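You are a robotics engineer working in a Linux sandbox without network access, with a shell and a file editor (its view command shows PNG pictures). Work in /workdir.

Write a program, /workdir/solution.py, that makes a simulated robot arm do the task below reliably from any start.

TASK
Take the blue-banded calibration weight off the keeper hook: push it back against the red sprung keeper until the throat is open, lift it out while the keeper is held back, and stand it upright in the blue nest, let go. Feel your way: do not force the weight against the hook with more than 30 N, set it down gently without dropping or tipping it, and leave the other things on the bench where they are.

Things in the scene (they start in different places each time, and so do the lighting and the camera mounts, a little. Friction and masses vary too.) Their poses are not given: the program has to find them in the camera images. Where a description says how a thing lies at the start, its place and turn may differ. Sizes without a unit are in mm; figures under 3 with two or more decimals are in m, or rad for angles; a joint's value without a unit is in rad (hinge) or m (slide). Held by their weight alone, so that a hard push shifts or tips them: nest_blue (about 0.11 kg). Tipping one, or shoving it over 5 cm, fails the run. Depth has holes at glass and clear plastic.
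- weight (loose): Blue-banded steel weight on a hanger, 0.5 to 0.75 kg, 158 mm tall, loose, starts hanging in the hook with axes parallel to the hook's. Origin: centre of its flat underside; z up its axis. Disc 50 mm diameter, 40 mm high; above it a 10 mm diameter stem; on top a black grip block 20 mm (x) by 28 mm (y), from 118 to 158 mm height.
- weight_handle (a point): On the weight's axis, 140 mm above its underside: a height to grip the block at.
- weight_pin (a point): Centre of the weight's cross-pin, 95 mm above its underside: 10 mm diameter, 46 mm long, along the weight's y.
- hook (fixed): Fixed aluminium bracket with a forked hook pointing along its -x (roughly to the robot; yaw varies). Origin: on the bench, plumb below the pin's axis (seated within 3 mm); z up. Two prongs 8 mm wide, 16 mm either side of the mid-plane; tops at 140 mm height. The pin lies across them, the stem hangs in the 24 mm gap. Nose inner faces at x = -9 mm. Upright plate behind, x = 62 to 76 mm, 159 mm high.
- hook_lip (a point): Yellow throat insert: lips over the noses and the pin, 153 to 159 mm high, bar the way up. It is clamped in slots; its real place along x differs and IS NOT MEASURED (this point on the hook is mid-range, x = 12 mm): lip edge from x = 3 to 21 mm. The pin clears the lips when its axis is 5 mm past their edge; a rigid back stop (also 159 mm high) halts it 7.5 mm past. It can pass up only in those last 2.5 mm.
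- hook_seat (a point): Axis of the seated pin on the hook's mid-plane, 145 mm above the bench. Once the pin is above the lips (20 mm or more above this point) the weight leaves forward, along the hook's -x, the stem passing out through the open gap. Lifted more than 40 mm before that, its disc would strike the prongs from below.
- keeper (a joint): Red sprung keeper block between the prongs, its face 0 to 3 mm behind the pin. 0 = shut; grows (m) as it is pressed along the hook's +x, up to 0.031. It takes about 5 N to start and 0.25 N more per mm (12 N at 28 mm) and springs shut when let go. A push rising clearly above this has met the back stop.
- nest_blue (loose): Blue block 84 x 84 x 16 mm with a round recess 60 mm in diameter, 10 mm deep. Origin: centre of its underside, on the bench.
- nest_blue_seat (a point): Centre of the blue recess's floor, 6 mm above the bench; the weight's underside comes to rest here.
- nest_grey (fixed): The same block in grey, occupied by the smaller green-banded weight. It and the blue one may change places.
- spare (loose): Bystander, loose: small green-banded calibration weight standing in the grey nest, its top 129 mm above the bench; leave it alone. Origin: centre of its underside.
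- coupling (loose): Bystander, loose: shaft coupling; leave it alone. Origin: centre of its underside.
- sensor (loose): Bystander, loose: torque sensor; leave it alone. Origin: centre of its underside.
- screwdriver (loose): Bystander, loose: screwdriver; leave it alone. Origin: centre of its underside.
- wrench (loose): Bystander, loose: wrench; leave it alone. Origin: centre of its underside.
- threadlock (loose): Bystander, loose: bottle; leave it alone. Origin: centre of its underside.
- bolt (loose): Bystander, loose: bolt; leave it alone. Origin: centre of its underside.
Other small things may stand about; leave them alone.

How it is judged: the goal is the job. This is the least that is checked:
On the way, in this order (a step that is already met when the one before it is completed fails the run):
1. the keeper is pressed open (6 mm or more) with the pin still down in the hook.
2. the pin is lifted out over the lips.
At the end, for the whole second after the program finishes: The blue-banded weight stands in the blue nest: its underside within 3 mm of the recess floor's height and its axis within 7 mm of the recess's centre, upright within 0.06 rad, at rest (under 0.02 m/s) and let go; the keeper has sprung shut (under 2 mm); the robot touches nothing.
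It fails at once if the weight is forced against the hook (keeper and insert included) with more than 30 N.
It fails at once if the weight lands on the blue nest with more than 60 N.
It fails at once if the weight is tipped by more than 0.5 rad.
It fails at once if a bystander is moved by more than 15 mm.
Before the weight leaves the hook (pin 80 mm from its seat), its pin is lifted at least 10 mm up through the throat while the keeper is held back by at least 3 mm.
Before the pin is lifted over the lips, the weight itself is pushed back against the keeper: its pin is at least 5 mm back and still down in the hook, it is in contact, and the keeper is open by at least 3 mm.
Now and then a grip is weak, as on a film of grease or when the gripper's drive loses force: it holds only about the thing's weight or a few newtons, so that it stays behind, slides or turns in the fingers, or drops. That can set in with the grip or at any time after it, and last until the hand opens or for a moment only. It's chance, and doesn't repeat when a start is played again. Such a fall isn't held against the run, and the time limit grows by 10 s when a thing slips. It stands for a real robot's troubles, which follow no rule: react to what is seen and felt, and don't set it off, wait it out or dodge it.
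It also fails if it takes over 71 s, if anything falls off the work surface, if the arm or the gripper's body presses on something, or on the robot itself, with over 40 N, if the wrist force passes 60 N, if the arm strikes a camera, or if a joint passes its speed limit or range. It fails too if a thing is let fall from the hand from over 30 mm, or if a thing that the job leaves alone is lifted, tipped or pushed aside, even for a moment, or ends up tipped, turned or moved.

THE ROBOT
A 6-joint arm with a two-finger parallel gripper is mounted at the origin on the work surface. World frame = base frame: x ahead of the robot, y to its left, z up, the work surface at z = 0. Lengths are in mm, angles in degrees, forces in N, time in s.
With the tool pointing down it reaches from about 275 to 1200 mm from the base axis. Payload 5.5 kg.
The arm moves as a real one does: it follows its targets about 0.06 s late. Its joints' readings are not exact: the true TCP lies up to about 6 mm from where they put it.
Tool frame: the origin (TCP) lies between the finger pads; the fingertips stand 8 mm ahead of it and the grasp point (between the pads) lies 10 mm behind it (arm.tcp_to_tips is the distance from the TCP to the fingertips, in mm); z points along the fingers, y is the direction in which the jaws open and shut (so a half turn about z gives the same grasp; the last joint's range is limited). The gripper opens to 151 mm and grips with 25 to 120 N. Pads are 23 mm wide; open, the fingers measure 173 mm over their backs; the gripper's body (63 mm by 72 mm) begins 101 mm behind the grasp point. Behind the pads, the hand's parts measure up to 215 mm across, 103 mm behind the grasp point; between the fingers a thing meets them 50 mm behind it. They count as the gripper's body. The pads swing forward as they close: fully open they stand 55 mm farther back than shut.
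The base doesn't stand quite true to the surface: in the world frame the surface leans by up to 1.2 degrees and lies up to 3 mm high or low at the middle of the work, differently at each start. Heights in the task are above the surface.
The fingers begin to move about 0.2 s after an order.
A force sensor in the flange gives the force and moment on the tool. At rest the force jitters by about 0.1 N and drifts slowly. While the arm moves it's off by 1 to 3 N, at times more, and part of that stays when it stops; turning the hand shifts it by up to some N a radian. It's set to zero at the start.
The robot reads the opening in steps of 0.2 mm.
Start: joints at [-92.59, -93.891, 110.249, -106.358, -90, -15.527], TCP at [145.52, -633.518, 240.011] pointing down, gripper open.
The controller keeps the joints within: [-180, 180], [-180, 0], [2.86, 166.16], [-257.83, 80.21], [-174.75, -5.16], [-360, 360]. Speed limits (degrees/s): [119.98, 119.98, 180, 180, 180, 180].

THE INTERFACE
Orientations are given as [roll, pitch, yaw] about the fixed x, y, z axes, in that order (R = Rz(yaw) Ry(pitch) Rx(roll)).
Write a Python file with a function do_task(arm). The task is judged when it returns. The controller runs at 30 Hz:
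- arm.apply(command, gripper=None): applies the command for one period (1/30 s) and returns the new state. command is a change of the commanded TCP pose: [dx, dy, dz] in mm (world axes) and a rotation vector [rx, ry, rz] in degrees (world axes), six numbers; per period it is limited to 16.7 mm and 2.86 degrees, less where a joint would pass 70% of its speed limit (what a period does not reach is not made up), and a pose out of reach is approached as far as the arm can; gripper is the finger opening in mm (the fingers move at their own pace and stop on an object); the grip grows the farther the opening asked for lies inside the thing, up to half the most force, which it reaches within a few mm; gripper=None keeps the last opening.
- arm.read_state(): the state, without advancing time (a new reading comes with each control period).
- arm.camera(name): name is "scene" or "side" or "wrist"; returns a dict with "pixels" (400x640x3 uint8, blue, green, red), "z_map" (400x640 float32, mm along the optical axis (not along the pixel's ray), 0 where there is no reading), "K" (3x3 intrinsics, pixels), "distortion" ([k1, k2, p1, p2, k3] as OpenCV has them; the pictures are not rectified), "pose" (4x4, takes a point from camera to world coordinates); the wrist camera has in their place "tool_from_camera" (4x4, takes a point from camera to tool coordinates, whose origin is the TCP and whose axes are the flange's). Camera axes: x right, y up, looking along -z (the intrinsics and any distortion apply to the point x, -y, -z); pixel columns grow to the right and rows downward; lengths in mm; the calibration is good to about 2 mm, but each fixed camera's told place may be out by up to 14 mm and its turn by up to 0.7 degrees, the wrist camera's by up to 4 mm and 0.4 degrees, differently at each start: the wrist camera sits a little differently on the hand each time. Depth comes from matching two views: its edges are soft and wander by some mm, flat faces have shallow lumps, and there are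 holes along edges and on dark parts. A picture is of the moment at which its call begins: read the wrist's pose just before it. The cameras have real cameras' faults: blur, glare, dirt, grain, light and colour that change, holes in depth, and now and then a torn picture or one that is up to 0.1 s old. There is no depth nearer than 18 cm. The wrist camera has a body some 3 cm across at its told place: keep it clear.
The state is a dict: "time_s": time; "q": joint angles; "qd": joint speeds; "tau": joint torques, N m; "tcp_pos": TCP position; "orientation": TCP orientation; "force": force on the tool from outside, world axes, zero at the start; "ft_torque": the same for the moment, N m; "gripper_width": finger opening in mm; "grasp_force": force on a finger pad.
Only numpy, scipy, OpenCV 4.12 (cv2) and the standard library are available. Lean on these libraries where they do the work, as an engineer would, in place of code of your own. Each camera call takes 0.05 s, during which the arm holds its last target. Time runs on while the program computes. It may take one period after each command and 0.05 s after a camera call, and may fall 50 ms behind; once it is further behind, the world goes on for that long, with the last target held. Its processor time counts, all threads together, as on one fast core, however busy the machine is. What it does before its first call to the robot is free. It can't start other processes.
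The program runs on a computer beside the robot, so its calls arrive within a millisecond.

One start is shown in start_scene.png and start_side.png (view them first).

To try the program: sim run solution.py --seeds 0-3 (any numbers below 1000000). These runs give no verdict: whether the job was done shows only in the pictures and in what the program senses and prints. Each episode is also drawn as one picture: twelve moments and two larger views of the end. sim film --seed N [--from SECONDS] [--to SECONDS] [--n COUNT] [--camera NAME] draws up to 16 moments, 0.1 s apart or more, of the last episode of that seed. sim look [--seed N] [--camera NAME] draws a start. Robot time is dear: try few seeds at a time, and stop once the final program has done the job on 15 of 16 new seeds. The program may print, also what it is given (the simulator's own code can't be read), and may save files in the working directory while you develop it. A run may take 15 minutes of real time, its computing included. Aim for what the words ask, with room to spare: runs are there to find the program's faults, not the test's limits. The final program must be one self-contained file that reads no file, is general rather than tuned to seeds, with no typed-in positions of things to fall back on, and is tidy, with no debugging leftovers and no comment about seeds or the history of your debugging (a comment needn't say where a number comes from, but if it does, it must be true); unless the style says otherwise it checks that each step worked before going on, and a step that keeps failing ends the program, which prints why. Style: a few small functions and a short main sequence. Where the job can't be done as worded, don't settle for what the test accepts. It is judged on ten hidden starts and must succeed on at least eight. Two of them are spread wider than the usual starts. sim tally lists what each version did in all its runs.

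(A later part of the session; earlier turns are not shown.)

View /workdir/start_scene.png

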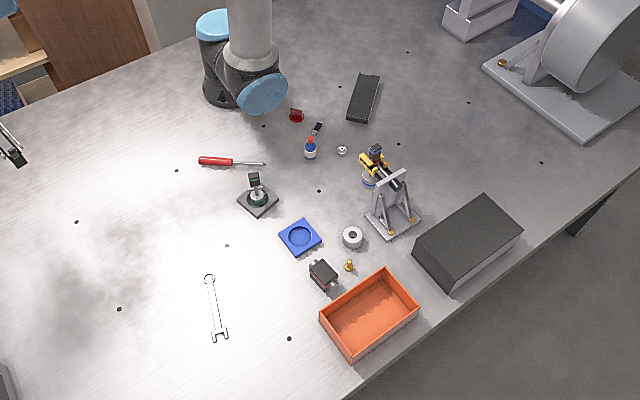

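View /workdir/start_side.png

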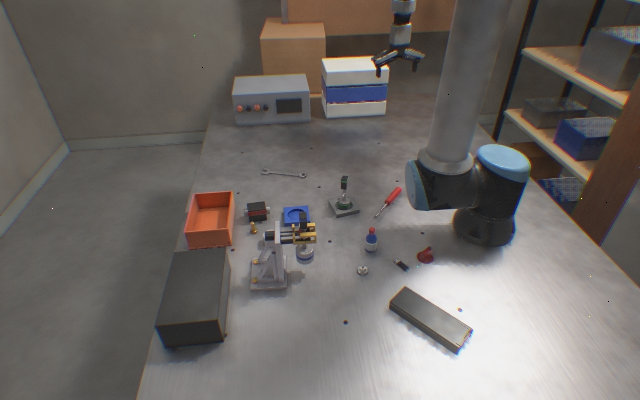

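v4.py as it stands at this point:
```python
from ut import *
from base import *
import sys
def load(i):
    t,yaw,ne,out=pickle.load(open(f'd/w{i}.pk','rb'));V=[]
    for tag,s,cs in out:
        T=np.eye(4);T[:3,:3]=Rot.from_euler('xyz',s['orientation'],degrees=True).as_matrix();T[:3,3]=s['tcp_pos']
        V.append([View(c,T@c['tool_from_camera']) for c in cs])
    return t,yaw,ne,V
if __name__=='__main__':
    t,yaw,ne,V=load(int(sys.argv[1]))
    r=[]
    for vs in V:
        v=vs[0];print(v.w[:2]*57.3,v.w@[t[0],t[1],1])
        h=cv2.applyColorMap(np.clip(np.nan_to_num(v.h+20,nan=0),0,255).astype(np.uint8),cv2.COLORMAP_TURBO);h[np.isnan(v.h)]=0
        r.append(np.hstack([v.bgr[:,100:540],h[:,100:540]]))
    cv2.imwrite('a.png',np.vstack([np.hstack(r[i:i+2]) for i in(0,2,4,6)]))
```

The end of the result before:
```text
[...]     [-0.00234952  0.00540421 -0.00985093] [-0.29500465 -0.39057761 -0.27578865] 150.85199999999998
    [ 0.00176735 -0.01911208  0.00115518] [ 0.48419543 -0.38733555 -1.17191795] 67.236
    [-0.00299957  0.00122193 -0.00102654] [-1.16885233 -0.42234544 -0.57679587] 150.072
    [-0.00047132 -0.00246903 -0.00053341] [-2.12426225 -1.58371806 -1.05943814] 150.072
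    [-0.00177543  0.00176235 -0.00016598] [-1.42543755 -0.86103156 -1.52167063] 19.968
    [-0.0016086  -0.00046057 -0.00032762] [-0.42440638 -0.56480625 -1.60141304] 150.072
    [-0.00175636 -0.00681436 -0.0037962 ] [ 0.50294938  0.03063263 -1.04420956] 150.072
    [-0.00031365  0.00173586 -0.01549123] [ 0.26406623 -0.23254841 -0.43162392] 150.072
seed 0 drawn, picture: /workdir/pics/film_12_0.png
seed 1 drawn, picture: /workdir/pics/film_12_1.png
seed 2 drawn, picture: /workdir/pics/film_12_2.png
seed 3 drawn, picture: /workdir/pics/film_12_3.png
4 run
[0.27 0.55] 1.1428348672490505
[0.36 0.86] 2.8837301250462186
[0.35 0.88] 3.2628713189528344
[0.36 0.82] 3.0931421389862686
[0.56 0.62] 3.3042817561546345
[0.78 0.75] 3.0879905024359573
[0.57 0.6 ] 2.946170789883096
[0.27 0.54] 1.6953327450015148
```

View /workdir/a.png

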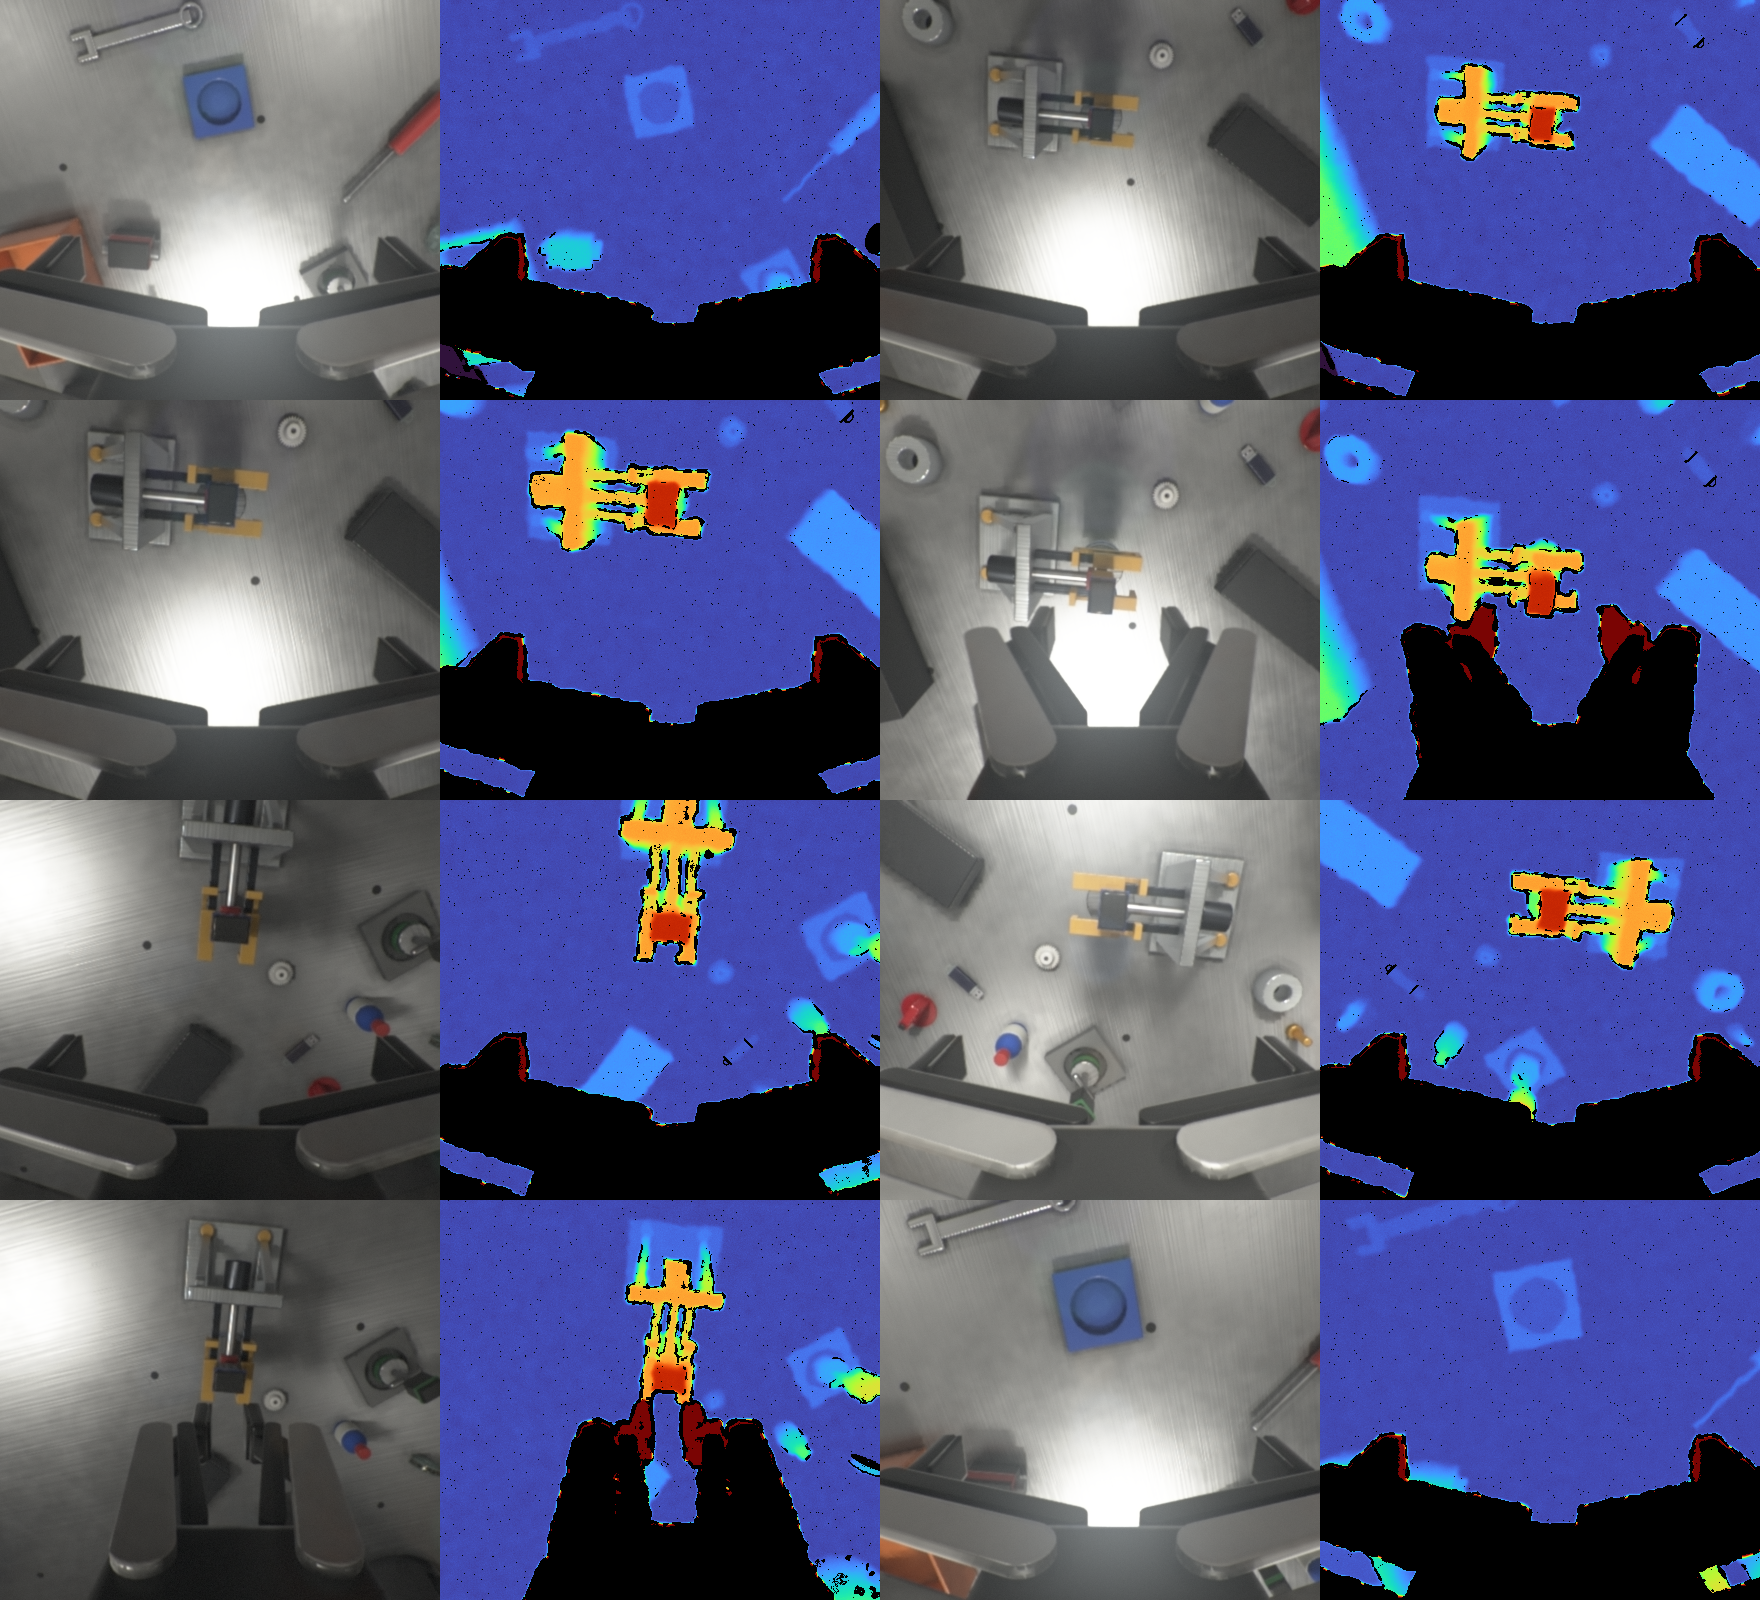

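```bash
cd /workdir; cat > v5.py <<'E'
from v4 import *
def ortho(v,img,c,yaw,h,xs,ys):
    X,Y=np.meshgrid(xs,ys);R=Rot.from_euler('z',yaw,degrees=True).as_matrix()[:2,:2]
    xy=np.stack([X,Y],-1)@R.T+c[:2];P=np.dstack([xy,xy@v.w[:2]+v.w[2]+h])
    q=((P-v.T[:3,3])@v.T[:3,:3])*[1,-1,-1]
    uv=cv2.projectPoints(q.reshape(-1,3),np.zeros(3),np.zeros(3),v.K,v.dist)[0].reshape(*X.shape,2).astype(np.float32)
    return cv2.remap(img,uv,None,cv2.INTER_LINEAR)
def block(v,t):
    m=(v.h>192)&(v.h<222)&(np.linalg.norm(v.p[...,:2]-t[:2],axis=2)<45)
    top=np.percentile(v.h[m],70)
    m=cv2.morphologyEx((m&(v.h>top-8)).astype(np.uint8),cv2.MORPH_CLOSE,np.ones((3,3)))>0
    P=v.at(208)[m];return P.mean(0),top,cv2.minAreaRect(P[:,:2].astype(np.float32))[1]
if __name__=='__main__':
  rows=[]
  for i in range(4):
    t,yaw,ne,V=load(i);r=[]
    for j in range(1,7):
        for v in V[j][:2]: 
            b=block(v,t);print(i,j,np.hstack(b),v.w[:2]*57.3,round(v.w@[t[0],t[1],1],1))
        if j in(2,3,5):r.append(ortho(v,v.bgr,b[0],yaw,159,np.arange(-45,115,.28),np.arange(-55,55,.28)))
    rows.append(np.hstack(r))
  cv2.imwrite('a.png',np.vstack(rows))
E
python3 v5.py
```

View /workdir/a.png

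```text
0 1 [517.76 193.38 210.88 208.9   25.26  17.82] [0.36 0.86] 2.9
0 1 [517.68 193.86 210.88 208.77  26.98  18.88] [0.35 0.85] 2.9
0 2 [517.88 193.32 211.26 209.14  26.22  18.71] [0.35 0.88] 3.3
0 2 [518.03 193.39 211.24 209.05  26.63  18.35] [0.36 0.89] 3.2
0 3 [517.82 192.26 211.07 209.    29.46  86.04] [0.36 0.82] 3.1
0 3 [518.04 191.53 211.09 208.93  41.95  87.84] [0.36 0.83] 3.1
0 4 [518.24 189.2  211.27 208.87  26.41  18.46] [0.56 0.62] 3.3
0 4 [517.94 189.6  211.26 209.    25.71  18.45] [0.56 0.61] 3.3
0 5 [521.81 188.48 211.09 209.02  26.78  18.41] [0.78 0.75] 3.1
0 5 [521.77 188.43 211.12 208.95  27.67  17.6 ] [0.79 0.76] 3.1
0 6 [519.22 188.5  210.91 208.73  36.31  30.62] [0.57 0.6 ] 2.9
0 6 [518.96 188.89 210.89 208.69  51.89  49.88] [0.56 0.6 ] 2.9
1 1 [606.06 160.56 210.5  207.88  18.36  27.44] [-0.53  0.03] 2.4
1 1 [605.51 160.47 210.49 208.14  18.23  26.49] [-0.54  0.03] 2.4
1 2 [606.04 160.84 210.55 208.01  18.17  27.95] [-0.53  0.04] 2.5
1 2 [605.86 160.85 210.56 208.05  18.31  28.65] [-0.54  0.05] 2.5
1 3 [606.88 158.47 210.49 208.02  84.47  28.08] [-0.53  0.01] 2.4
1 3 [607.23 158.62 210.48 208.14  77.87  28.04] [-0.53  0.01] 2.4
1 4 [604.07 160.49 210.5  208.01  18.92  25.76] [-0.65 -0.06] 2.4
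1 4 [603.9  160.67 210.5  208.3   18.58  26.15] [-0.65 -0.06] 2.4
1 5 [603.15 157.49 210.29 208.03  18.51  25.96] [-0.59 -0.2 ] 2.2
1 5 [603.19 157.66 210.29 208.15  18.5   25.77] [-0.6  -0.21] 2.2
1 6 [604.15 161.43 210.5  207.81  47.05  27.  ] [-0.64 -0.04] 2.4
1 6 [604.23 161.64 210.49 207.89  56.38  29.98] [-0.63 -0.04] 2.4
2 1 [580.92 172.34 213.67 208.31  19.69  27.14] [1.66 0.46] 5.6
2 1 [580.75 172.38 213.67 208.24  18.11  27.36] [1.66 0.46] 5.6
2 2 [580.44 172.4  213.61 208.13  18.45  26.51] [1.66 0.49] 5.6
2 2 [580.38 173.29 213.62 208.26  18.52  26.58] [1.66 0.47] 5.6
2 3 [581.13 169.58 213.63 208.08  84.48  26.54] [1.66 0.42] 5.6
2 3 [580.79 169.66 213.65 208.03  57.82  29.89] [1.66 0.44] 5.6
2 4 [582.61 172.44 213.65 208.12  19.19  26.54] [1.4  0.47] 5.6
2 4 [582.28 172.45 213.66 208.17  20.49  26.35] [1.41 0.47] 5.6
2 5 [581.65 174.63 213.4  208.16  19.94  26.88] [1.37 0.2 ] 5.4
2 5 [581.54 174.28 213.41 208.12  18.85  27.49] [1.36 0.21] 5.4
2 6 [583.35 173.73 213.7  208.03  45.43  28.  ] [1.43 0.48] 5.6
2 6 [583.71 173.43 213.7  207.9   60.73  40.5 ] [1.44 0.48] 5.6
3 1 [508.93 165.15 218.74 207.93  27.06  17.48] [0.62 0.55] 10.7
3 1 [509.18 165.37 218.69 207.81  26.72  17.33] [0.63 0.56] 10.7
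3 2 [509.01 165.86 218.54 207.81  26.86  18.13] [0.63 0.57] 10.5
3 2 [508.8  165.75 218.55 207.79  27.9   18.34] [0.63 0.57] 10.5
3 3 [507.81 163.82 218.61 207.64  29.8   84.86] [0.63 0.53] 10.6
3 3 [508.4  163.49 218.6  207.65  36.54  87.57] [0.63 0.54] 10.6
3 4 [508.65 163.52 218.7  207.69  27.04  21.27] [0.43 0.94] 10.7
3 4 [508.63 163.75 218.72 207.7   26.1   19.1 ] [0.44 0.93] 10.7
3 5 [509.88 161.54 218.57 207.76  28.63  18.5 ] [0.07 0.69] 10.6
3 5 [509.85 161.84 218.54 207.72  28.21  17.19] [0.06 0.68] 10.5
3 6 [509.68 162.46 218.7  207.43  47.27  45.45] [0.45 0.91] 10.7
3 6 [510.04 163.01 218.71 207.35  30.07  33.61] [0.45 0.91] 10.7
```

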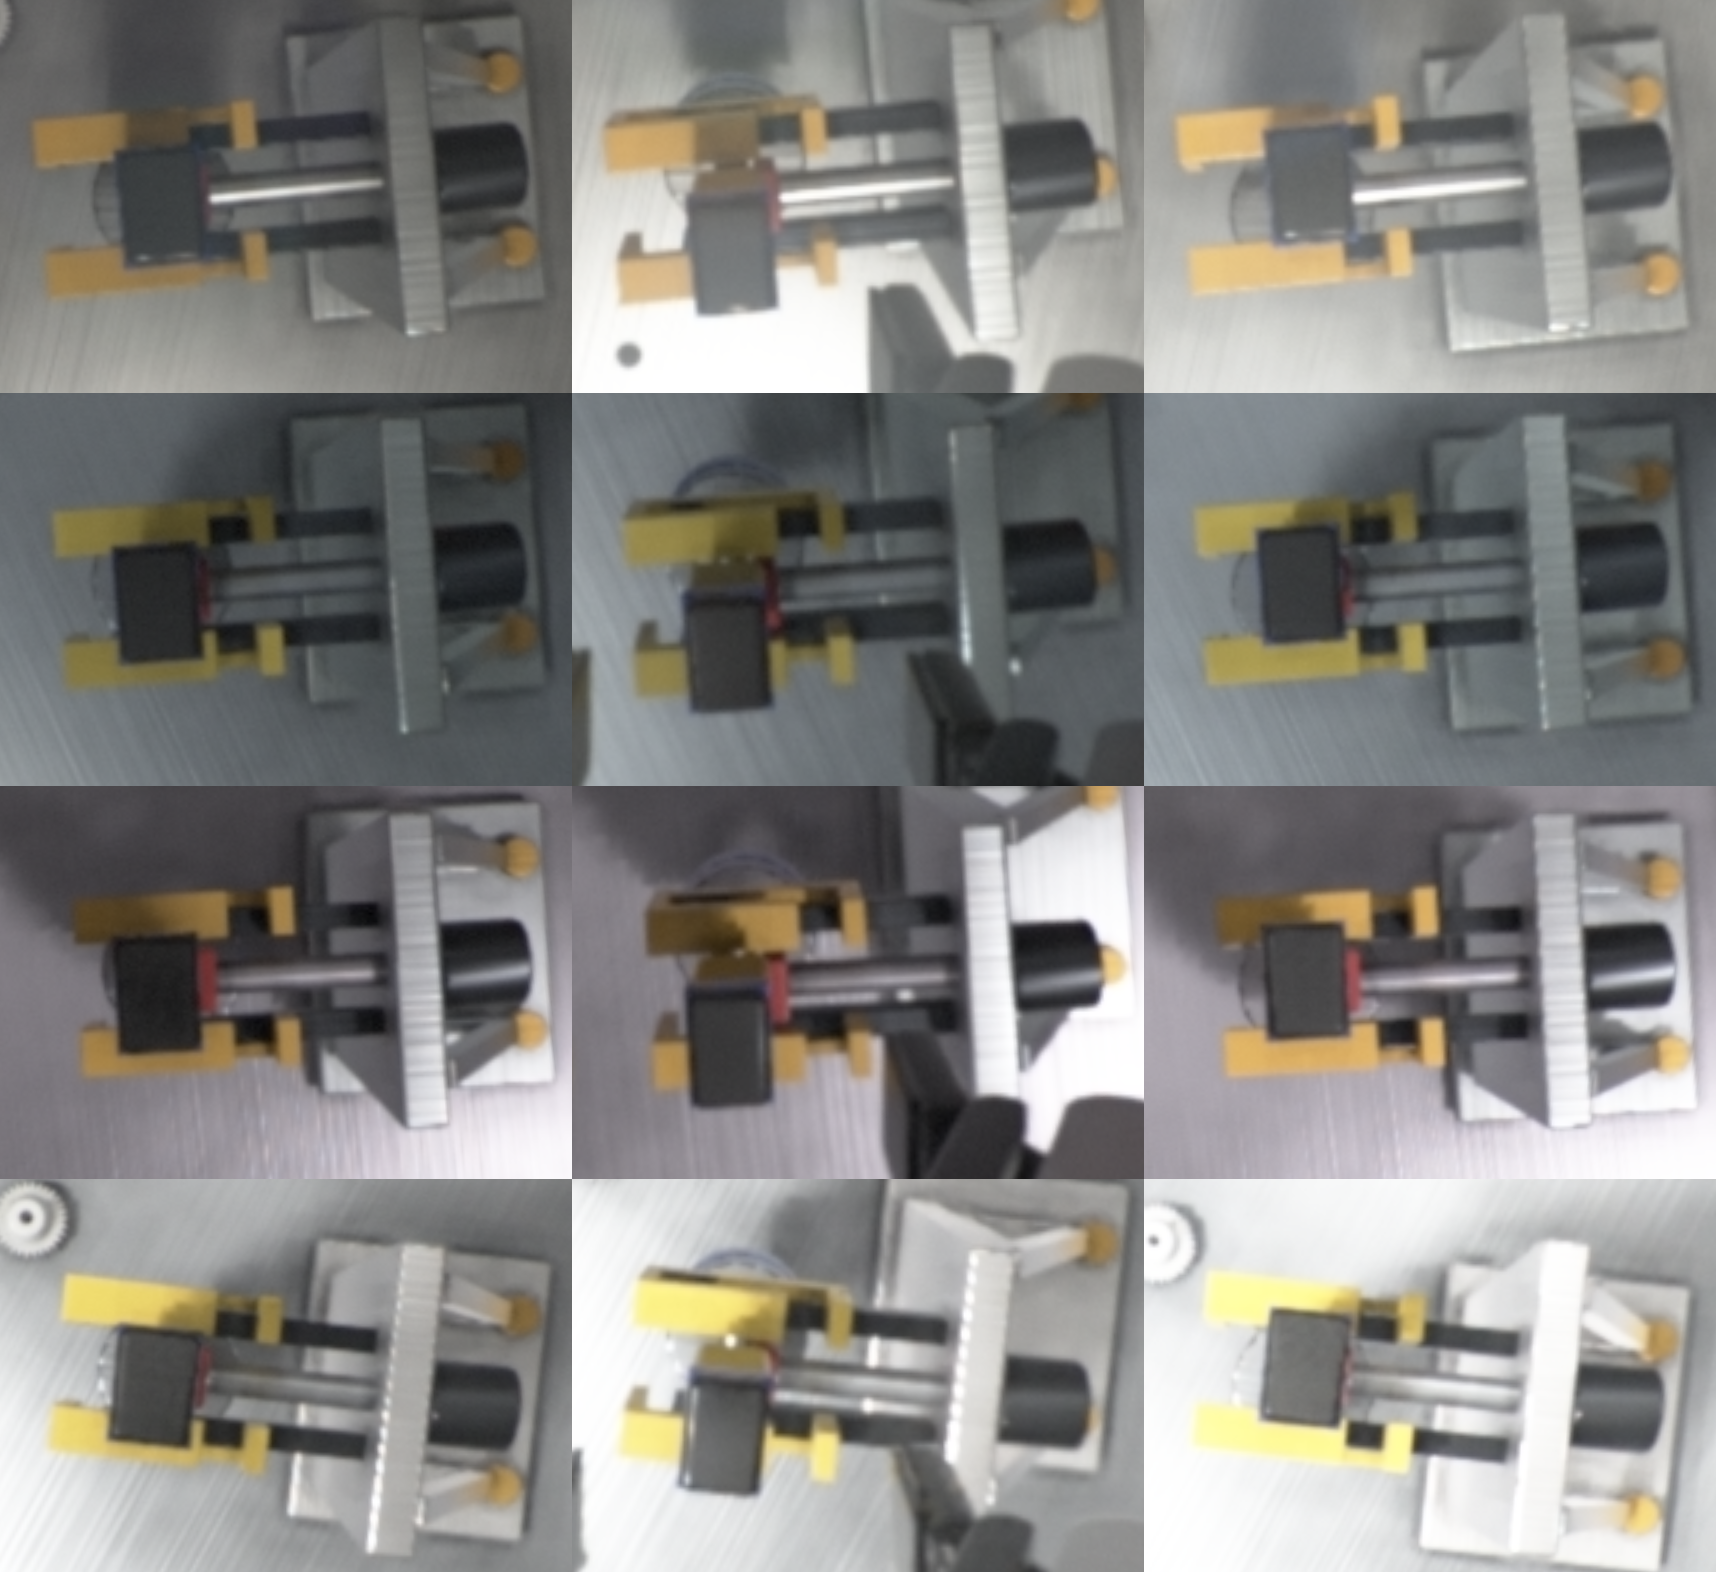

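```bash
cd /workdir; cat > solution.py <<'E'
"""Take the calibration weight off the keeper hook and stand it in the blue nest (mm, degrees, N, s)."""
import cv2
import numpy as np
from scipy import ndimage
from scipy.spatial.transform import Rotation

RATE = 30
BLOCK_TOP = 158
HANG = 50
LIP_TOP = 159
NEST_TOP, NEST_FLOOR, NEST_SIDE = 16, 6, 84
TCP_BELOW_TOP = 28
OPEN, SHUT = 44, 8
TRAVEL_Z = 290


class Failure(Exception):
    """A step did not work; the message says why."""


def unit(v):
    return v / np.linalg.norm(v)


def heading(yaw):
    return np.array([np.cos(np.radians(yaw)), np.sin(np.radians(yaw)), 0.0])


def tool_down(jaw_yaw, up=(0, 0, 1)):
    """Tool orientation pointing against `up`, with its y (jaw) axis along the heading `jaw_yaw`."""
    z = -unit(np.asarray(up, float))
    x = unit(np.cross(heading(jaw_yaw), z))
    return Rotation.from_matrix(np.column_stack([x, np.cross(z, x), z]))


class View:
    """One colour and depth picture, placed in the world and measured from the bench it shows."""

    def __init__(self, shot, pose):
        self.bgr, self.K, self.distortion, self.pose = shot["pixels"], shot["K"], shot["distortion"], pose
        depth = np.where(shot["z_map"] > 0, shot["z_map"], np.nan)
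        pixels = np.mgrid[:depth.shape[1], :depth.shape[0]].T.astype(np.float32)
        flat = cv2.undistortPoints(pixels.reshape(-1, 1, 2), self.K, self.distortion).reshape(pixels.shape)
        self.rays = np.dstack([flat[..., 0], -flat[..., 1], -np.ones_like(depth)]) @ pose[:3, :3].T
        self.points = pose[:3, 3] + self.rays * depth[..., None]
        self.plane = self.fit_bench()
        self.up = unit(np.r_[-self.plane[:2], 1])
        self.height = self.points[..., 2] - self.points[..., :2] @ self.plane[:2] - self.plane[2]

    def fit_bench(self):
        p = self.points[::4, ::4].reshape(-1, 3)
        p = p[(abs(p[:, 2]) < 45) & (np.hypot(p[:, 0], p[:, 1]) < 1000)]
        if len(p) < 500:
            raise Failure("the bench is not in view")
        design = np.c_[p[:, :2], np.ones(len(p))]
        keep = np.ones(len(p), bool)
        for tolerance in (20, 10, 6, 4, 3, 3):
            plane = np.linalg.lstsq(design[keep], p[keep, 2], rcond=None)[0]
            keep = abs(design @ plane - p[:, 2]) < tolerance
        return plane

    def above_bench(self, xy, height):
        return np.concatenate([xy, (xy @ self.plane[:2] + self.plane[2] + height)[..., None]], axis=-1)

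    def hit(self, mask, height):
        """Where the rays of the masked pixels meet the level `height` above the bench."""
        eye, rays = self.pose[:3, 3], self.rays[mask]
        reach = (self.above_bench(eye[:2], height) - eye) @ self.up / (rays @ self.up)
        return eye + rays * reach[:, None]

    def plan(self, image, centre, height, half, step):
        """`image` redrawn as a plan of the level `height`: columns along x, rows along y."""
        ticks = np.arange(-half, half + step / 2, step)
        grid = self.above_bench(np.dstack(np.meshgrid(ticks, ticks)) + centre[:2], height)
        local = (grid.reshape(-1, 3) - self.pose[:3, 3]) @ self.pose[:3, :3] * [1, -1, -1]
        uv = cv2.projectPoints(local, np.zeros(3), np.zeros(3), self.K, self.distortion)[0]
        return cv2.remap(image.astype(np.float32), uv.reshape(len(ticks), -1, 2).astype(np.float32), None,
                         cv2.INTER_LINEAR)

    def tints(self):
        """How yellow and how blue each pixel is, with the bench taken as grey."""
        colour = cv2.GaussianBlur(self.bgr, (0, 0), 1).astype(np.float32) + 4
        bench = colour[abs(self.height) < 4][::10]
        b, g, r = np.moveaxis(colour / np.median(bench / bench.mean(1, keepdims=True), axis=0), 2, 0)
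        return (np.minimum(r, g) - b) / np.maximum(r, g), (b - np.maximum(r, g)) / b

    def near(self, centre, radius):
        return np.linalg.norm(self.points[..., :2] - centre[:2], axis=2) < radius


def blobs(mask, bridge, least):
    labels, _ = ndimage.label(cv2.dilate(mask.astype(np.uint8), np.ones((bridge, bridge))))
    sizes = np.bincount(labels[mask], minlength=1)
    return [mask & (labels == i) for i in np.flatnonzero(sizes >= least)]


def spot_hook(views):
    """Rough place of the hanging weight and yaw of the hook: a small, tall thing with yellow on it."""
    found = []
    for view in views:
        yellow = view.tints()[0] > 0.2
        tall = (view.height > 135) & (view.height < 300) & view.near(np.zeros(2), 1000) & ~view.near(np.zeros(2), 280)
        for blob in blobs(tall, 7, 100):
            p, h = view.points[blob], view.height[blob]
            top = np.percentile(h, 99)
            if 100 < np.linalg.norm(np.ptp(p[:, :2], axis=0)) < 240 and 180 < top < 230 and h.min() < 150:
                block = np.median(p[h > top - 20], axis=0)
                dx, dy, _ = p[h < 170].mean(0) - block
                found.append((yellow[blob].sum(), block, np.degrees(np.arctan2(dy, dx))))
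    if not found:
        raise Failure("the hook is not to be seen")
    return max(found, key=lambda f: f[0])[1:]


def spot_nest(views):
    """Rough place of the nest: the low blue patch most like its square."""
    found = []
    for view in views:
        blue = view.tints()[1]
        for level in (0.08, 0.15, 0.25):
            for blob in blobs((blue > level) & ~(abs(view.height - 8) > 24), 1, 150):
                centre, sides, _ = cv2.minAreaRect(view.hit(blob, NEST_TOP)[:, :2].astype(np.float32))
                misfit = abs(np.array(sides) - NEST_SIDE - 3).sum()
                if misfit < 50 and 275 < np.hypot(*centre) < 1000:
                    found.append((misfit, np.array(centre)))
    if not found:
        raise Failure("the blue nest is not to be seen")
    return min(found, key=lambda f: f[0])[1]


def measure_nest(view, guess):
    """Centre of the recess floor, from a square fitted to colour and height together."""
    half, step, size = 100, 1.0, 131
    blue = view.tints()[1]
    blue = view.plan(np.clip(blue / 0.25, 0, 1), guess, NEST_TOP, half, step)
    raised = view.plan(np.nan_to_num((view.height > 4) & (view.height < 24)), guess, NEST_TOP, half, step)
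    x, y = np.meshgrid(*[np.arange(size) - size // 2] * 2)
    fits = []
    for turn in np.radians(np.arange(0, 90, 3)):
        edge = np.maximum(abs(x * np.cos(turn) + y * np.sin(turn)), abs(y * np.cos(turn) - x * np.sin(turn)))
        square = np.clip(NEST_SIDE / 2 + 0.5 - edge, 0, 1).astype(np.float32)
        _, score, _, corner = cv2.minMaxLoc(cv2.matchTemplate(blue + 0.5 * raised, square, cv2.TM_CCOEFF_NORMED))
        fits.append((score, corner))
    score, corner = max(fits)
    if score < 0.75:
        raise Failure("the blue nest is not clear in the wrist camera")
    return view.above_bench(guess[:2] + np.array(corner) + size // 2 - half, NEST_FLOOR)


def measure_block(view, guess, low, high):
    """Centre of the grip block's top face, looked for between two heights."""
    for blob in sorted(blobs(view.near(guess, 60) & (view.height > low) & (view.height < high), 3, 150),
                       key=np.sum, reverse=True):
        top = np.percentile(view.height[blob], 70)
        face = view.hit(blob & (view.height > top - 8), top)
        centre, sides, _ = cv2.minAreaRect(face[:, :2].astype(np.float32))
        if abs(min(sides) - 19) < 5 and abs(max(sides) - 27) < 6:
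            return view.above_bench((face[:, :2].mean(0) + centre) / 2, top)
    raise Failure("the grip block is not clear in the wrist camera")


def measure_yaw(view, block, guess):
    """The hook's yaw: the turn at which its edges line up best along and across it."""
    half, step = 70, 0.5
    centre = block + 35 * heading(guess)
    plan = view.plan(np.log(view.bgr + 10.0), centre, LIP_TOP, half, step)
    solid = view.plan(view.height > 125, centre, LIP_TOP, half, step)
    rows, cols = np.nonzero(cv2.dilate(solid, np.ones((11, 11))) > 0.5)
    plan = cv2.GaussianBlur(plan, (0, 0), 1)
    gx, gy = (cv2.Sobel(plan, cv2.CV_32F, *d)[rows, cols] for d in ((1, 0), (0, 1)))

    def sharpness(yaw):
        total = 0
        for c, s, _ in (heading(yaw), heading(yaw + 90)):
            place = cols * c + rows * s
            bins = np.round(4 * (place - place.min())).astype(int)
            for slope in (gx * c + gy * s).T:
                total += (ndimage.gaussian_filter1d(np.bincount(bins, slope), 4) ** 2).sum()
        return total

    yaw = max(guess + np.arange(-24, 25, 1.5), key=sharpness)
    return max(yaw + np.arange(-1.5, 1.6, 0.15), key=sharpness)


class Robot:
    """The arm, with the pose it has been told to hold."""

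    def __init__(self, arm):
        self.arm = arm
        self.state = arm.read_state()
        self.pos, self.rot = self.pose()

    def pose(self):
        return np.array(self.state["tcp_pos"]), Rotation.from_euler("xyz", self.state["orientation"], degrees=True)

    def step(self, shift=(0, 0, 0), turn=(0, 0, 0), grip=None):
        self.state = self.arm.apply(np.r_[shift, turn], grip)
        self.pos = self.pos + shift
        self.rot = Rotation.from_rotvec(turn, degrees=True) * self.rot
        return self.state["force"]

    def rest(self, seconds, grip=None):
        """Hold still; returns the force over the last few periods."""
        return np.mean([self.step(grip=grip) for _ in range(round(seconds * RATE))][-4:], axis=0)

    def move(self, pos, rot=None, speed=300, grip=None, watch=None):
        shift = pos - self.pos
        turn = np.zeros(3) if rot is None else (rot * self.rot.inv()).as_rotvec(degrees=True)
        seconds = max(0.3, np.linalg.norm(shift) / speed, np.linalg.norm(turn) / 50)
        for share in np.diff(-np.cos(np.linspace(0, np.pi, int(seconds * RATE) + 2)) / 2):
            self.step(shift * share, turn * share, grip)
            if watch:
                watch()

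    def view(self, name="wrist"):
        self.state = self.arm.read_state()
        pos, rot = self.pose()
        shot = self.arm.camera(name)
        if name != "wrist":
            return View(shot, shot["pose"])
        tool = np.eye(4)
        tool[:3, :3], tool[:3, 3] = rot.as_matrix(), pos
        return View(shot, tool @ shot["tool_from_camera"])

    def look_at(self, xy, z, jaw_yaw):
        """Bring the wrist camera over a place."""
        rot = tool_down(jaw_yaw)
        self.move(np.r_[xy[:2], z] - rot.apply([75, 0, 0]), rot)
        self.rest(0.3)


def retry(action, tries=4):
    for _ in range(tries - 1):
        try:
            return action()
        except Failure as why:
            print("again:", why)
    return action()


def do_task(arm):
    np.set_printoptions(precision=2, suppress=True)
    robot = Robot(arm)
    views = [robot.view("scene"), robot.view("side")]
    block, yaw = spot_hook(views)
    nest = spot_nest(views)
    print(block, yaw, nest)
    robot.move(np.r_[robot.pos[:2], TRAVEL_Z])
    nests, blocks, yaws, ups, nups = [], [], [], [], []
    for flip in (0, 180):
        jaw = yaw + 180 + flip * 0.999
        robot.look_at(nest, TRAVEL_Z - 30, jaw)
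        v = robot.view()
        nests.append(measure_nest(v, nest)); nups.append(v.up)
        robot.look_at(block + 20 * heading(yaw), TRAVEL_Z - 30, jaw)
        v = robot.view()
        block = measure_block(v, block, 190, 225)
        blocks.append(block); yaws.append(measure_yaw(v, block, yaw)); ups.append(v.up)
    print(nests, blocks, yaws, robot.state["time_s"])
    nest, block, yaw, up, nup = [np.mean(a, axis=0) for a in (nests, blocks, yaws, ups, nups)]
    rot = tool_down(yaw, up)
    back = rot.apply([0, 1, 0])
    robot.move(block + 25 * up, rot, grip=OPEN)
    while robot.state["gripper_width"] > OPEN + 3:
        robot.step()
    robot.move(block - TCP_BELOW_TOP * up, speed=70)
    f0 = robot.rest(0.3)
    print('grip', robot.state["time_s"], f0)
    print(robot.rest(1.0, SHUT) - f0)
    robot.view()
    robot.move(robot.pos + 1.5 * up)
    print(robot.rest(0.3) - f0)
    start = robot.pos
    hist = []
    for i in range(260):
        f = -(robot.step(back * 4 / RATE) - f0) @ back
        hist.append(f)
        x = (robot.pos - start) @ back
        if f > 5 + .25 * x + 5.5:
            break
    print('stop', x, f, robot.rest(.3) - f0)
    robot.move(robot.pos - .7 * back)
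    print(robot.rest(.3) - f0)
    for i in range(56):
        f = robot.step(up * .5) - f0
        if f @ up < -18:
            print('blocked'); return
    robot.view()
    robot.move(start + 28 * up - 75 * back, speed=60)
    robot.rest(.3); robot.view()
    robot.move(robot.pos + 100 * up, speed=150)
    goal = nest + (BLOCK_TOP - TCP_BELOW_TOP) * nup
    robot.move(np.r_[goal[:2], robot.pos[2]], tool_down(yaw, nup), speed=200)
    robot.move(goal + 20 * nup, speed=150)
    f1 = robot.rest(.3); robot.view()
    for i in range(120):
        f = robot.step(-nup * 8 / RATE) - f1
        if f @ nup > 5:
            break
    print('down', (robot.pos - goal) @ nup, robot.rest(.3) - f1)
    robot.rest(1, OPEN)
    robot.move(robot.pos + 70 * nup, speed=100)
    robot.look_at(nest, 230, yaw)
    v = robot.view()
    print(measure_block(v, nest, 145, 185) - nests[1])
E
cat > wrap.py <<'E'

import pickle as _pk, os as _os, time as _tm
_do=do_task
class _Log:
    def __init__(s,a): s.a=a;s.S=[];s.C=[];s.tcp_to_tips=a.tcp_to_tips
    def apply(s,c,g=None):
        st=s.a.apply(c,g);s.S.append((np.array(c),g,st));return st
    def read_state(s): return s.a.read_state()
    def camera(s,n):
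        st=s.a.read_state();c=s.a.camera(n);s.C.append((n,st,c));return c
def do_task(arm):
    L=_Log(arm)
    try:_do(L)
    finally:
        f='d/L%d.pk'%(_tm.time_ns()//1000%10**10);print('LOG',f);_pk.dump((L.S,L.C),open(f,'wb'))
E
cat > dev.sh <<'E'
cat solution.py wrap.py > dev.py; sim run dev.py --seeds $1 | tee last.txt
python3 - <<'P'
import re,os
for s,f in re.findall(r'seed (\d+): (?:(?!\nseed ).)*?LOG (\S+)',open('last.txt').read(),re.S): os.rename(f,f'd/s{s}.pk')
P
E
cat > v6.py <<'E'
from v4 import load,np,pickle
import solution as S,time
np.set_printoptions(precision=2,suppress=True)
from scipy.spatial.transform import Rotation as Rot
for i in range(4):
    t,yaw,ne,out=pickle.load(open(f'd/w{i}.pk','rb'))
    for j,(tag,s,cs) in enumerate(out):
        T=np.eye(4);T[:3,:3]=Rot.from_euler('xyz',s['orientation'],degrees=True).as_matrix();T[:3,3]=s['tcp_pos']
        if j in(3,6):continue
        for c in cs[:2]:
            t0=time.process_time();v=S.View(c,T@c['tool_from_camera']);t1=time.process_time()
            if tag=='n':print(i,j,S.measure_nest(v,ne),end=' ')
            else: b=S.measure_block(v,t,190,225);print(i,j,b,round(S.measure_yaw(v,b,yaw),2),end=' ')
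        print(round(t1-t0,2),round(time.process_time()-t1,2))
for i in range(8):
    s,D=pickle.load(open(f'd/g{i}.pk','rb'));t0=time.process_time()
    V=[S.View(D[n],D[n]['pose']) for n in('scene','side')];print(S.spot_hook(V),S.spot_nest(V),time.process_time()-t0)
E
OMP_NUM_THREADS=1 python3 v6.py
```

```text
0 0 [ 553.07 -333.83    2.27] 0 0 [ 553.07 -333.83    2.26] 0.05 0.1
0 1 [517.83 193.22 211.76] -18.65 0 1 [517.64 193.71 211.64] -18.65 0.04 0.13
0 2 [517.98 193.33 212.39] -17.3 0 2 [518.06 193.55 212.29] -17.3 0.03 0.13
0 4 [518.54 189.2  212.11] -14.45 0 4 [518.08 189.52 212.25] -14.45 0.04 0.14
0 5 [521.93 188.27 212.09] -16.85 0 5 [521.67 188.17 212.05] -16.85 0.04 0.15
0 7 [ 553.07 -334.83    2.83] 0 7 [ 553.07 -334.83    2.83] 0.04 0.1
1 0 [531.32   9.25   9.5 ] 1 0 [531.32   9.25   9.47] 0.04 0.1
1 1 [606.36 160.27 210.36] 19.56 1 1 [605.5  160.08 210.6 ] 19.71 0.04 0.15
1 2 [606.16 160.75 210.54] 18.96 1 2 [605.87 160.86 210.61] 18.96 0.04 0.14
1 4 [604.04 160.61 210.5 ] 23.31 1 4 [603.98 160.77 210.78] 23.31 0.04 0.14
1 5 [603.2  157.55 210.3 ] 20.01 1 5 [603.2  157.7  210.42] 19.86 0.04 0.14
1 7 [531.32   9.25   9.55] 1 7 [531.32   9.25   9.57] 0.04 0.1
2 0 [ 632.25 -348.97   10.34] 2 0 [ 632.25 -348.97   10.36] 0.04 0.1
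2 1 [581.01 172.41 213.96] 2.66 2 1 [580.74 172.57 213.89] 2.81 0.04 0.14
2 2 [580.45 172.48 213.74] 4.61 2 2 [580.32 173.16 213.87] 4.61 0.04 0.14
2 4 [582.63 172.29 213.75] 6.26 2 4 [582.46 172.34 213.81] 6.41 0.04 0.14
2 5 [581.71 174.21 213.55] 5.36 2 5 [581.68 174.06 213.52] 4.91 0.04 0.14
2 7 [ 632.25 -349.97   10.33] 2 7 [ 632.25 -348.97   10.29] 0.04 0.1
3 0 [ 556.2  -315.03   12.11] 3 0 [ 556.2  -315.03   12.11] 0.04 0.1
3 1 [508.99 165.41 218.67] -23.23 3 1 [509.17 165.35 218.46] -23.23 0.04 0.14
3 2 [509.1  166.07 218.34] -24.43 3 2 [509.09 165.92 218.33] -24.43 0.04 0.14
3 4 [508.11 163.59 218.38] -24.88 3 4 [508.68 163.7  218.4 ] -25.03 0.04 0.14
3 5 [509.59 161.35 218.3 ] -17.83 3 5 [509.81 161.65 218.24] -17.83 0.04 0.15
3 7 [ 555.2  -315.03   11.82] 3 7 [ 555.2  -315.03   11.85] 0.04 0.1
(array([509.87, 174.48, 194.86]), np.float64(-24.96930024086292)) [ 547.08 -313.27] 0.1995715090000001
(array([516.41, 194.3 , 201.39]), np.float64(-13.24758842934219)) [ 552.3  -323.09] 0.20104987200000046
(array([600.45, 162.52, 192.88]), np.float64(21.10643378476638)) [534.39   7.37] 0.20591709500000022
(array([572.64, 146.23, 187.94]), np.float64(-23.288013588259066)) [500.14  -0.86] 0.19197459100000103
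(array([581.96, 164.97, 191.63]), np.float64(7.16070036870993)) [ 635.08 -350.2 ] 0.18633814500000057
(array([504.1 ,  93.17, 198.2 ]), np.float64(-11.095104883478689)) [ 688.28 -101.68] 0.19285785499999974
(array([499.23, 259.46, 200.77]), np.float64(-9.384704751920195)) [ 484.05 -215.19] 0.19401125199999925
(array([551.61, 331.66, 208.08]), np.float64(-16.01558742609347)) [ 582.87 -178.02] 0.19095463500000065
```

```bash
cd /workdir; cat > v7.py <<'E'
from v4 import np,pickle,cv2,ndimage
import solution as S,time
from scipy.spatial.transform import Rotation as Rot
R=[]
for i in (0,3):
    t,yaw,ne,out=pickle.load(open(f'd/w{i}.pk','rb'));r=[]
    for j in(2,4,5):
        tag,s,cs=out[j];c=cs[0]
        T=np.eye(4);T[:3,:3]=Rot.from_euler('xyz',s['orientation'],degrees=True).as_matrix();T[:3,3]=s['tcp_pos']
        v=S.View(c,T@c['tool_from_camera']);b=S.measure_block(v,t,190,225)
        ce=b+35*S.heading(yaw)
        p=v.plan(v.bgr,ce,159,70,.5);m=cv2.dilate(v.plan(v.height>125,ce,159,70,.5),np.ones((11,11)))>.5
        p[~m]*=.5;r.append(p)
    R.append(np.hstack(r))
cv2.imwrite('a.png',cv2.resize(np.vstack(R),None,fx=2,fy=2))
E
python3 v7.py
```

View /workdir/a.png

```text
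[ WARN:0@1.035] global loadsave.cpp:1063 imwrite_ Unsupported depth image for selected encoder is fallbacked to CV_8U.
```

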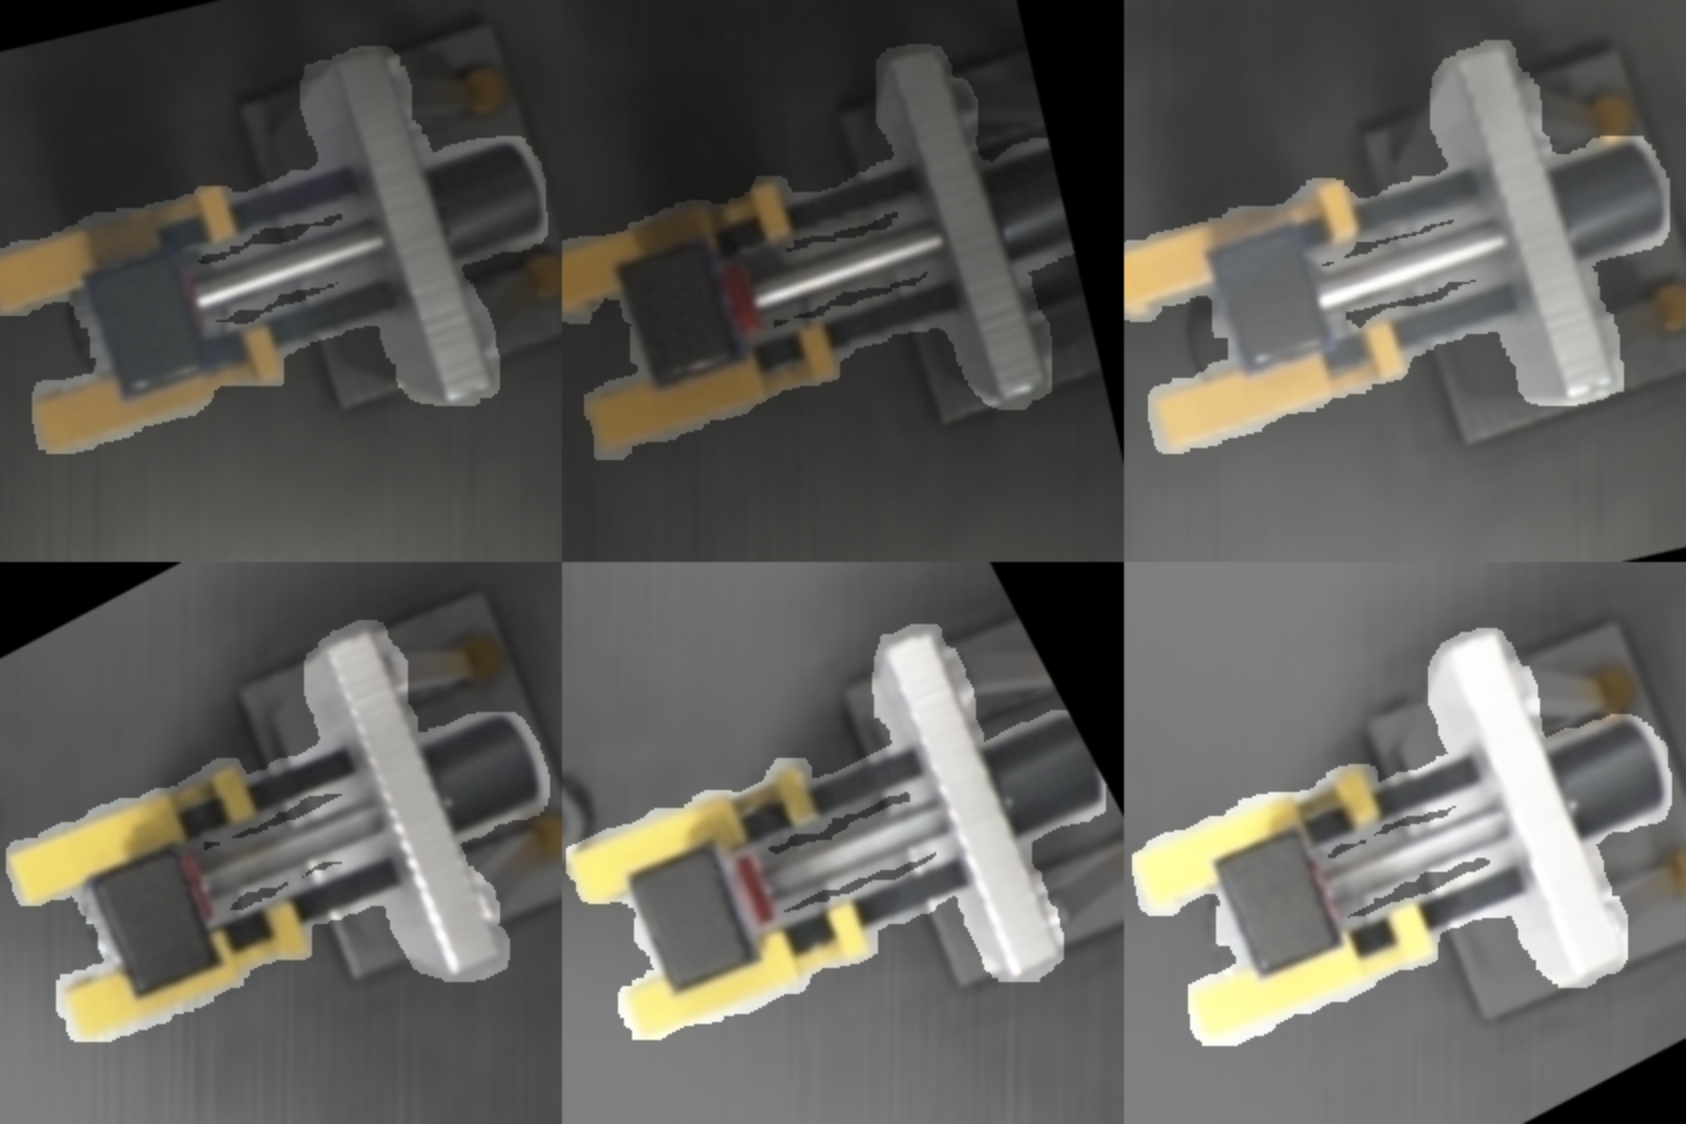

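```bash
cd /workdir; python3 - <<'E'
s=open('solution.py').read()
a=s.index('def measure_yaw');b=s.index('class Robot')
s=s[:a]+'''def measure_yaw(view, block, guess):
    """The hook's yaw: the direction that its straight edges, along and across it, agree on."""
    half, step = 85, 0.6
    centre = block + 35 * heading(guess)
    plan = view.plan(view.bgr, centre, LIP_TOP, half, step)
    solid = cv2.dilate(view.plan(view.height > 125, centre, LIP_TOP, half, step), np.ones((9, 9))) > 0.5
    edges = []
    for channel in cv2.split(plan):
        picture = cv2.normalize(np.sqrt(channel), None, 0, 255, cv2.NORM_MINMAX, cv2.CV_8U)
        lines = cv2.createLineSegmentDetector().detect(picture)[0]
        for x0, y0, x1, y1 in [] if lines is None else lines[:, 0]:
            length = step * np.hypot(x1 - x0, y1 - y0)
            if length > 15 and solid[int((y0 + y1) / 2), int((x0 + x1) / 2)]:
                edges.append(((np.degrees(np.arctan2(y1 - y0, x1 - x0)) - guess + 45) % 90 - 45, length ** 2))
    if len(edges) < 8:
        raise Failure("the hook's edges are not clear in the wrist camera")
    turns, weights = np.array(edges).T
    agree = abs(turns[:, None] - turns) < 1.5
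    best = agree[np.argmax(agree @ weights)]
    middle = np.average(turns[best], weights=weights[best])
    return guess + np.average(turns, weights=weights * np.exp(-(turns - middle) ** 2 / 2))


'''+s[b:]
open('solution.py','w').write(s)
E
OMP_NUM_THREADS=1 python3 v6.py | head -24
```

```text
0 0 [ 553.07 -333.83    2.27] 0 0 [ 553.07 -333.83    2.26] 0.04 0.1
0 1 [517.83 193.22 211.76] -18.45 0 1 [517.64 193.71 211.64] -18.38 0.04 0.09
0 2 [517.98 193.33 212.39] -18.48 0 2 [518.06 193.55 212.29] -18.45 0.04 0.09
0 4 [518.54 189.2  212.11] -18.42 0 4 [518.08 189.52 212.25] -18.39 0.05 0.09
0 5 [521.93 188.27 212.09] -18.58 0 5 [521.67 188.17 212.05] -18.53 0.04 0.09
0 7 [ 553.07 -334.83    2.83] 0 7 [ 553.07 -334.83    2.83] 0.04 0.1
1 0 [531.32   9.25   9.5 ] 1 0 [531.32   9.25   9.47] 0.04 0.1
1 1 [606.36 160.27 210.36] 20.96 1 1 [605.5  160.08 210.6 ] 20.95 0.04 0.08
1 2 [606.16 160.75 210.54] 20.96 1 2 [605.87 160.86 210.61] 20.92 0.04 0.09
1 4 [604.04 160.61 210.5 ] 25.17 1 4 [603.98 160.77 210.78] 25.16 0.05 0.09
1 5 [603.2  157.55 210.3 ] 20.98 1 5 [603.2  157.7  210.42] 21.03 0.04 0.09
1 7 [531.32   9.25   9.55] 1 7 [531.32   9.25   9.57] 0.04 0.1
2 0 [ 632.25 -348.97   10.34] 2 0 [ 632.25 -348.97   10.36] 0.04 0.1
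2 1 [581.01 172.41 213.96] 4.13 2 1 [580.74 172.57 213.89] 4.2 0.04 0.09
2 2 [580.45 172.48 213.74] 4.36 2 2 [580.32 173.16 213.87] 4.29 0.04 0.08
2 4 [582.63 172.29 213.75] 7.23 2 4 [582.46 172.34 213.81] 7.22 0.04 0.08
2 5 [581.71 174.21 213.55] 4.27 2 5 [581.68 174.06 213.52] 4.29 0.04 0.08
2 7 [ 632.25 -349.97   10.33] 2 7 [ 632.25 -348.97   10.29] 0.04 0.1
3 0 [ 556.2  -315.03   12.11] 3 0 [ 556.2  -315.03   12.11] 0.04 0.1
3 1 [508.99 165.41 218.67] -21.87 3 1 [509.17 165.35 218.46] -21.89 0.04 0.09
3 2 [509.1  166.07 218.34] -21.91 3 2 [509.09 165.92 218.33] -21.88 0.04 0.09
3 4 [508.11 163.59 218.38] -27.76 3 4 [508.68 163.7  218.4 ] -27.75 0.04 0.08
3 5 [509.59 161.35 218.3 ] -21.87 3 5 [509.81 161.65 218.24] -21.94 0.04 0.08
3 7 [ 555.2  -315.03   11.82] 3 7 [ 555.2  -315.03   11.85] 0.04 0.1
```

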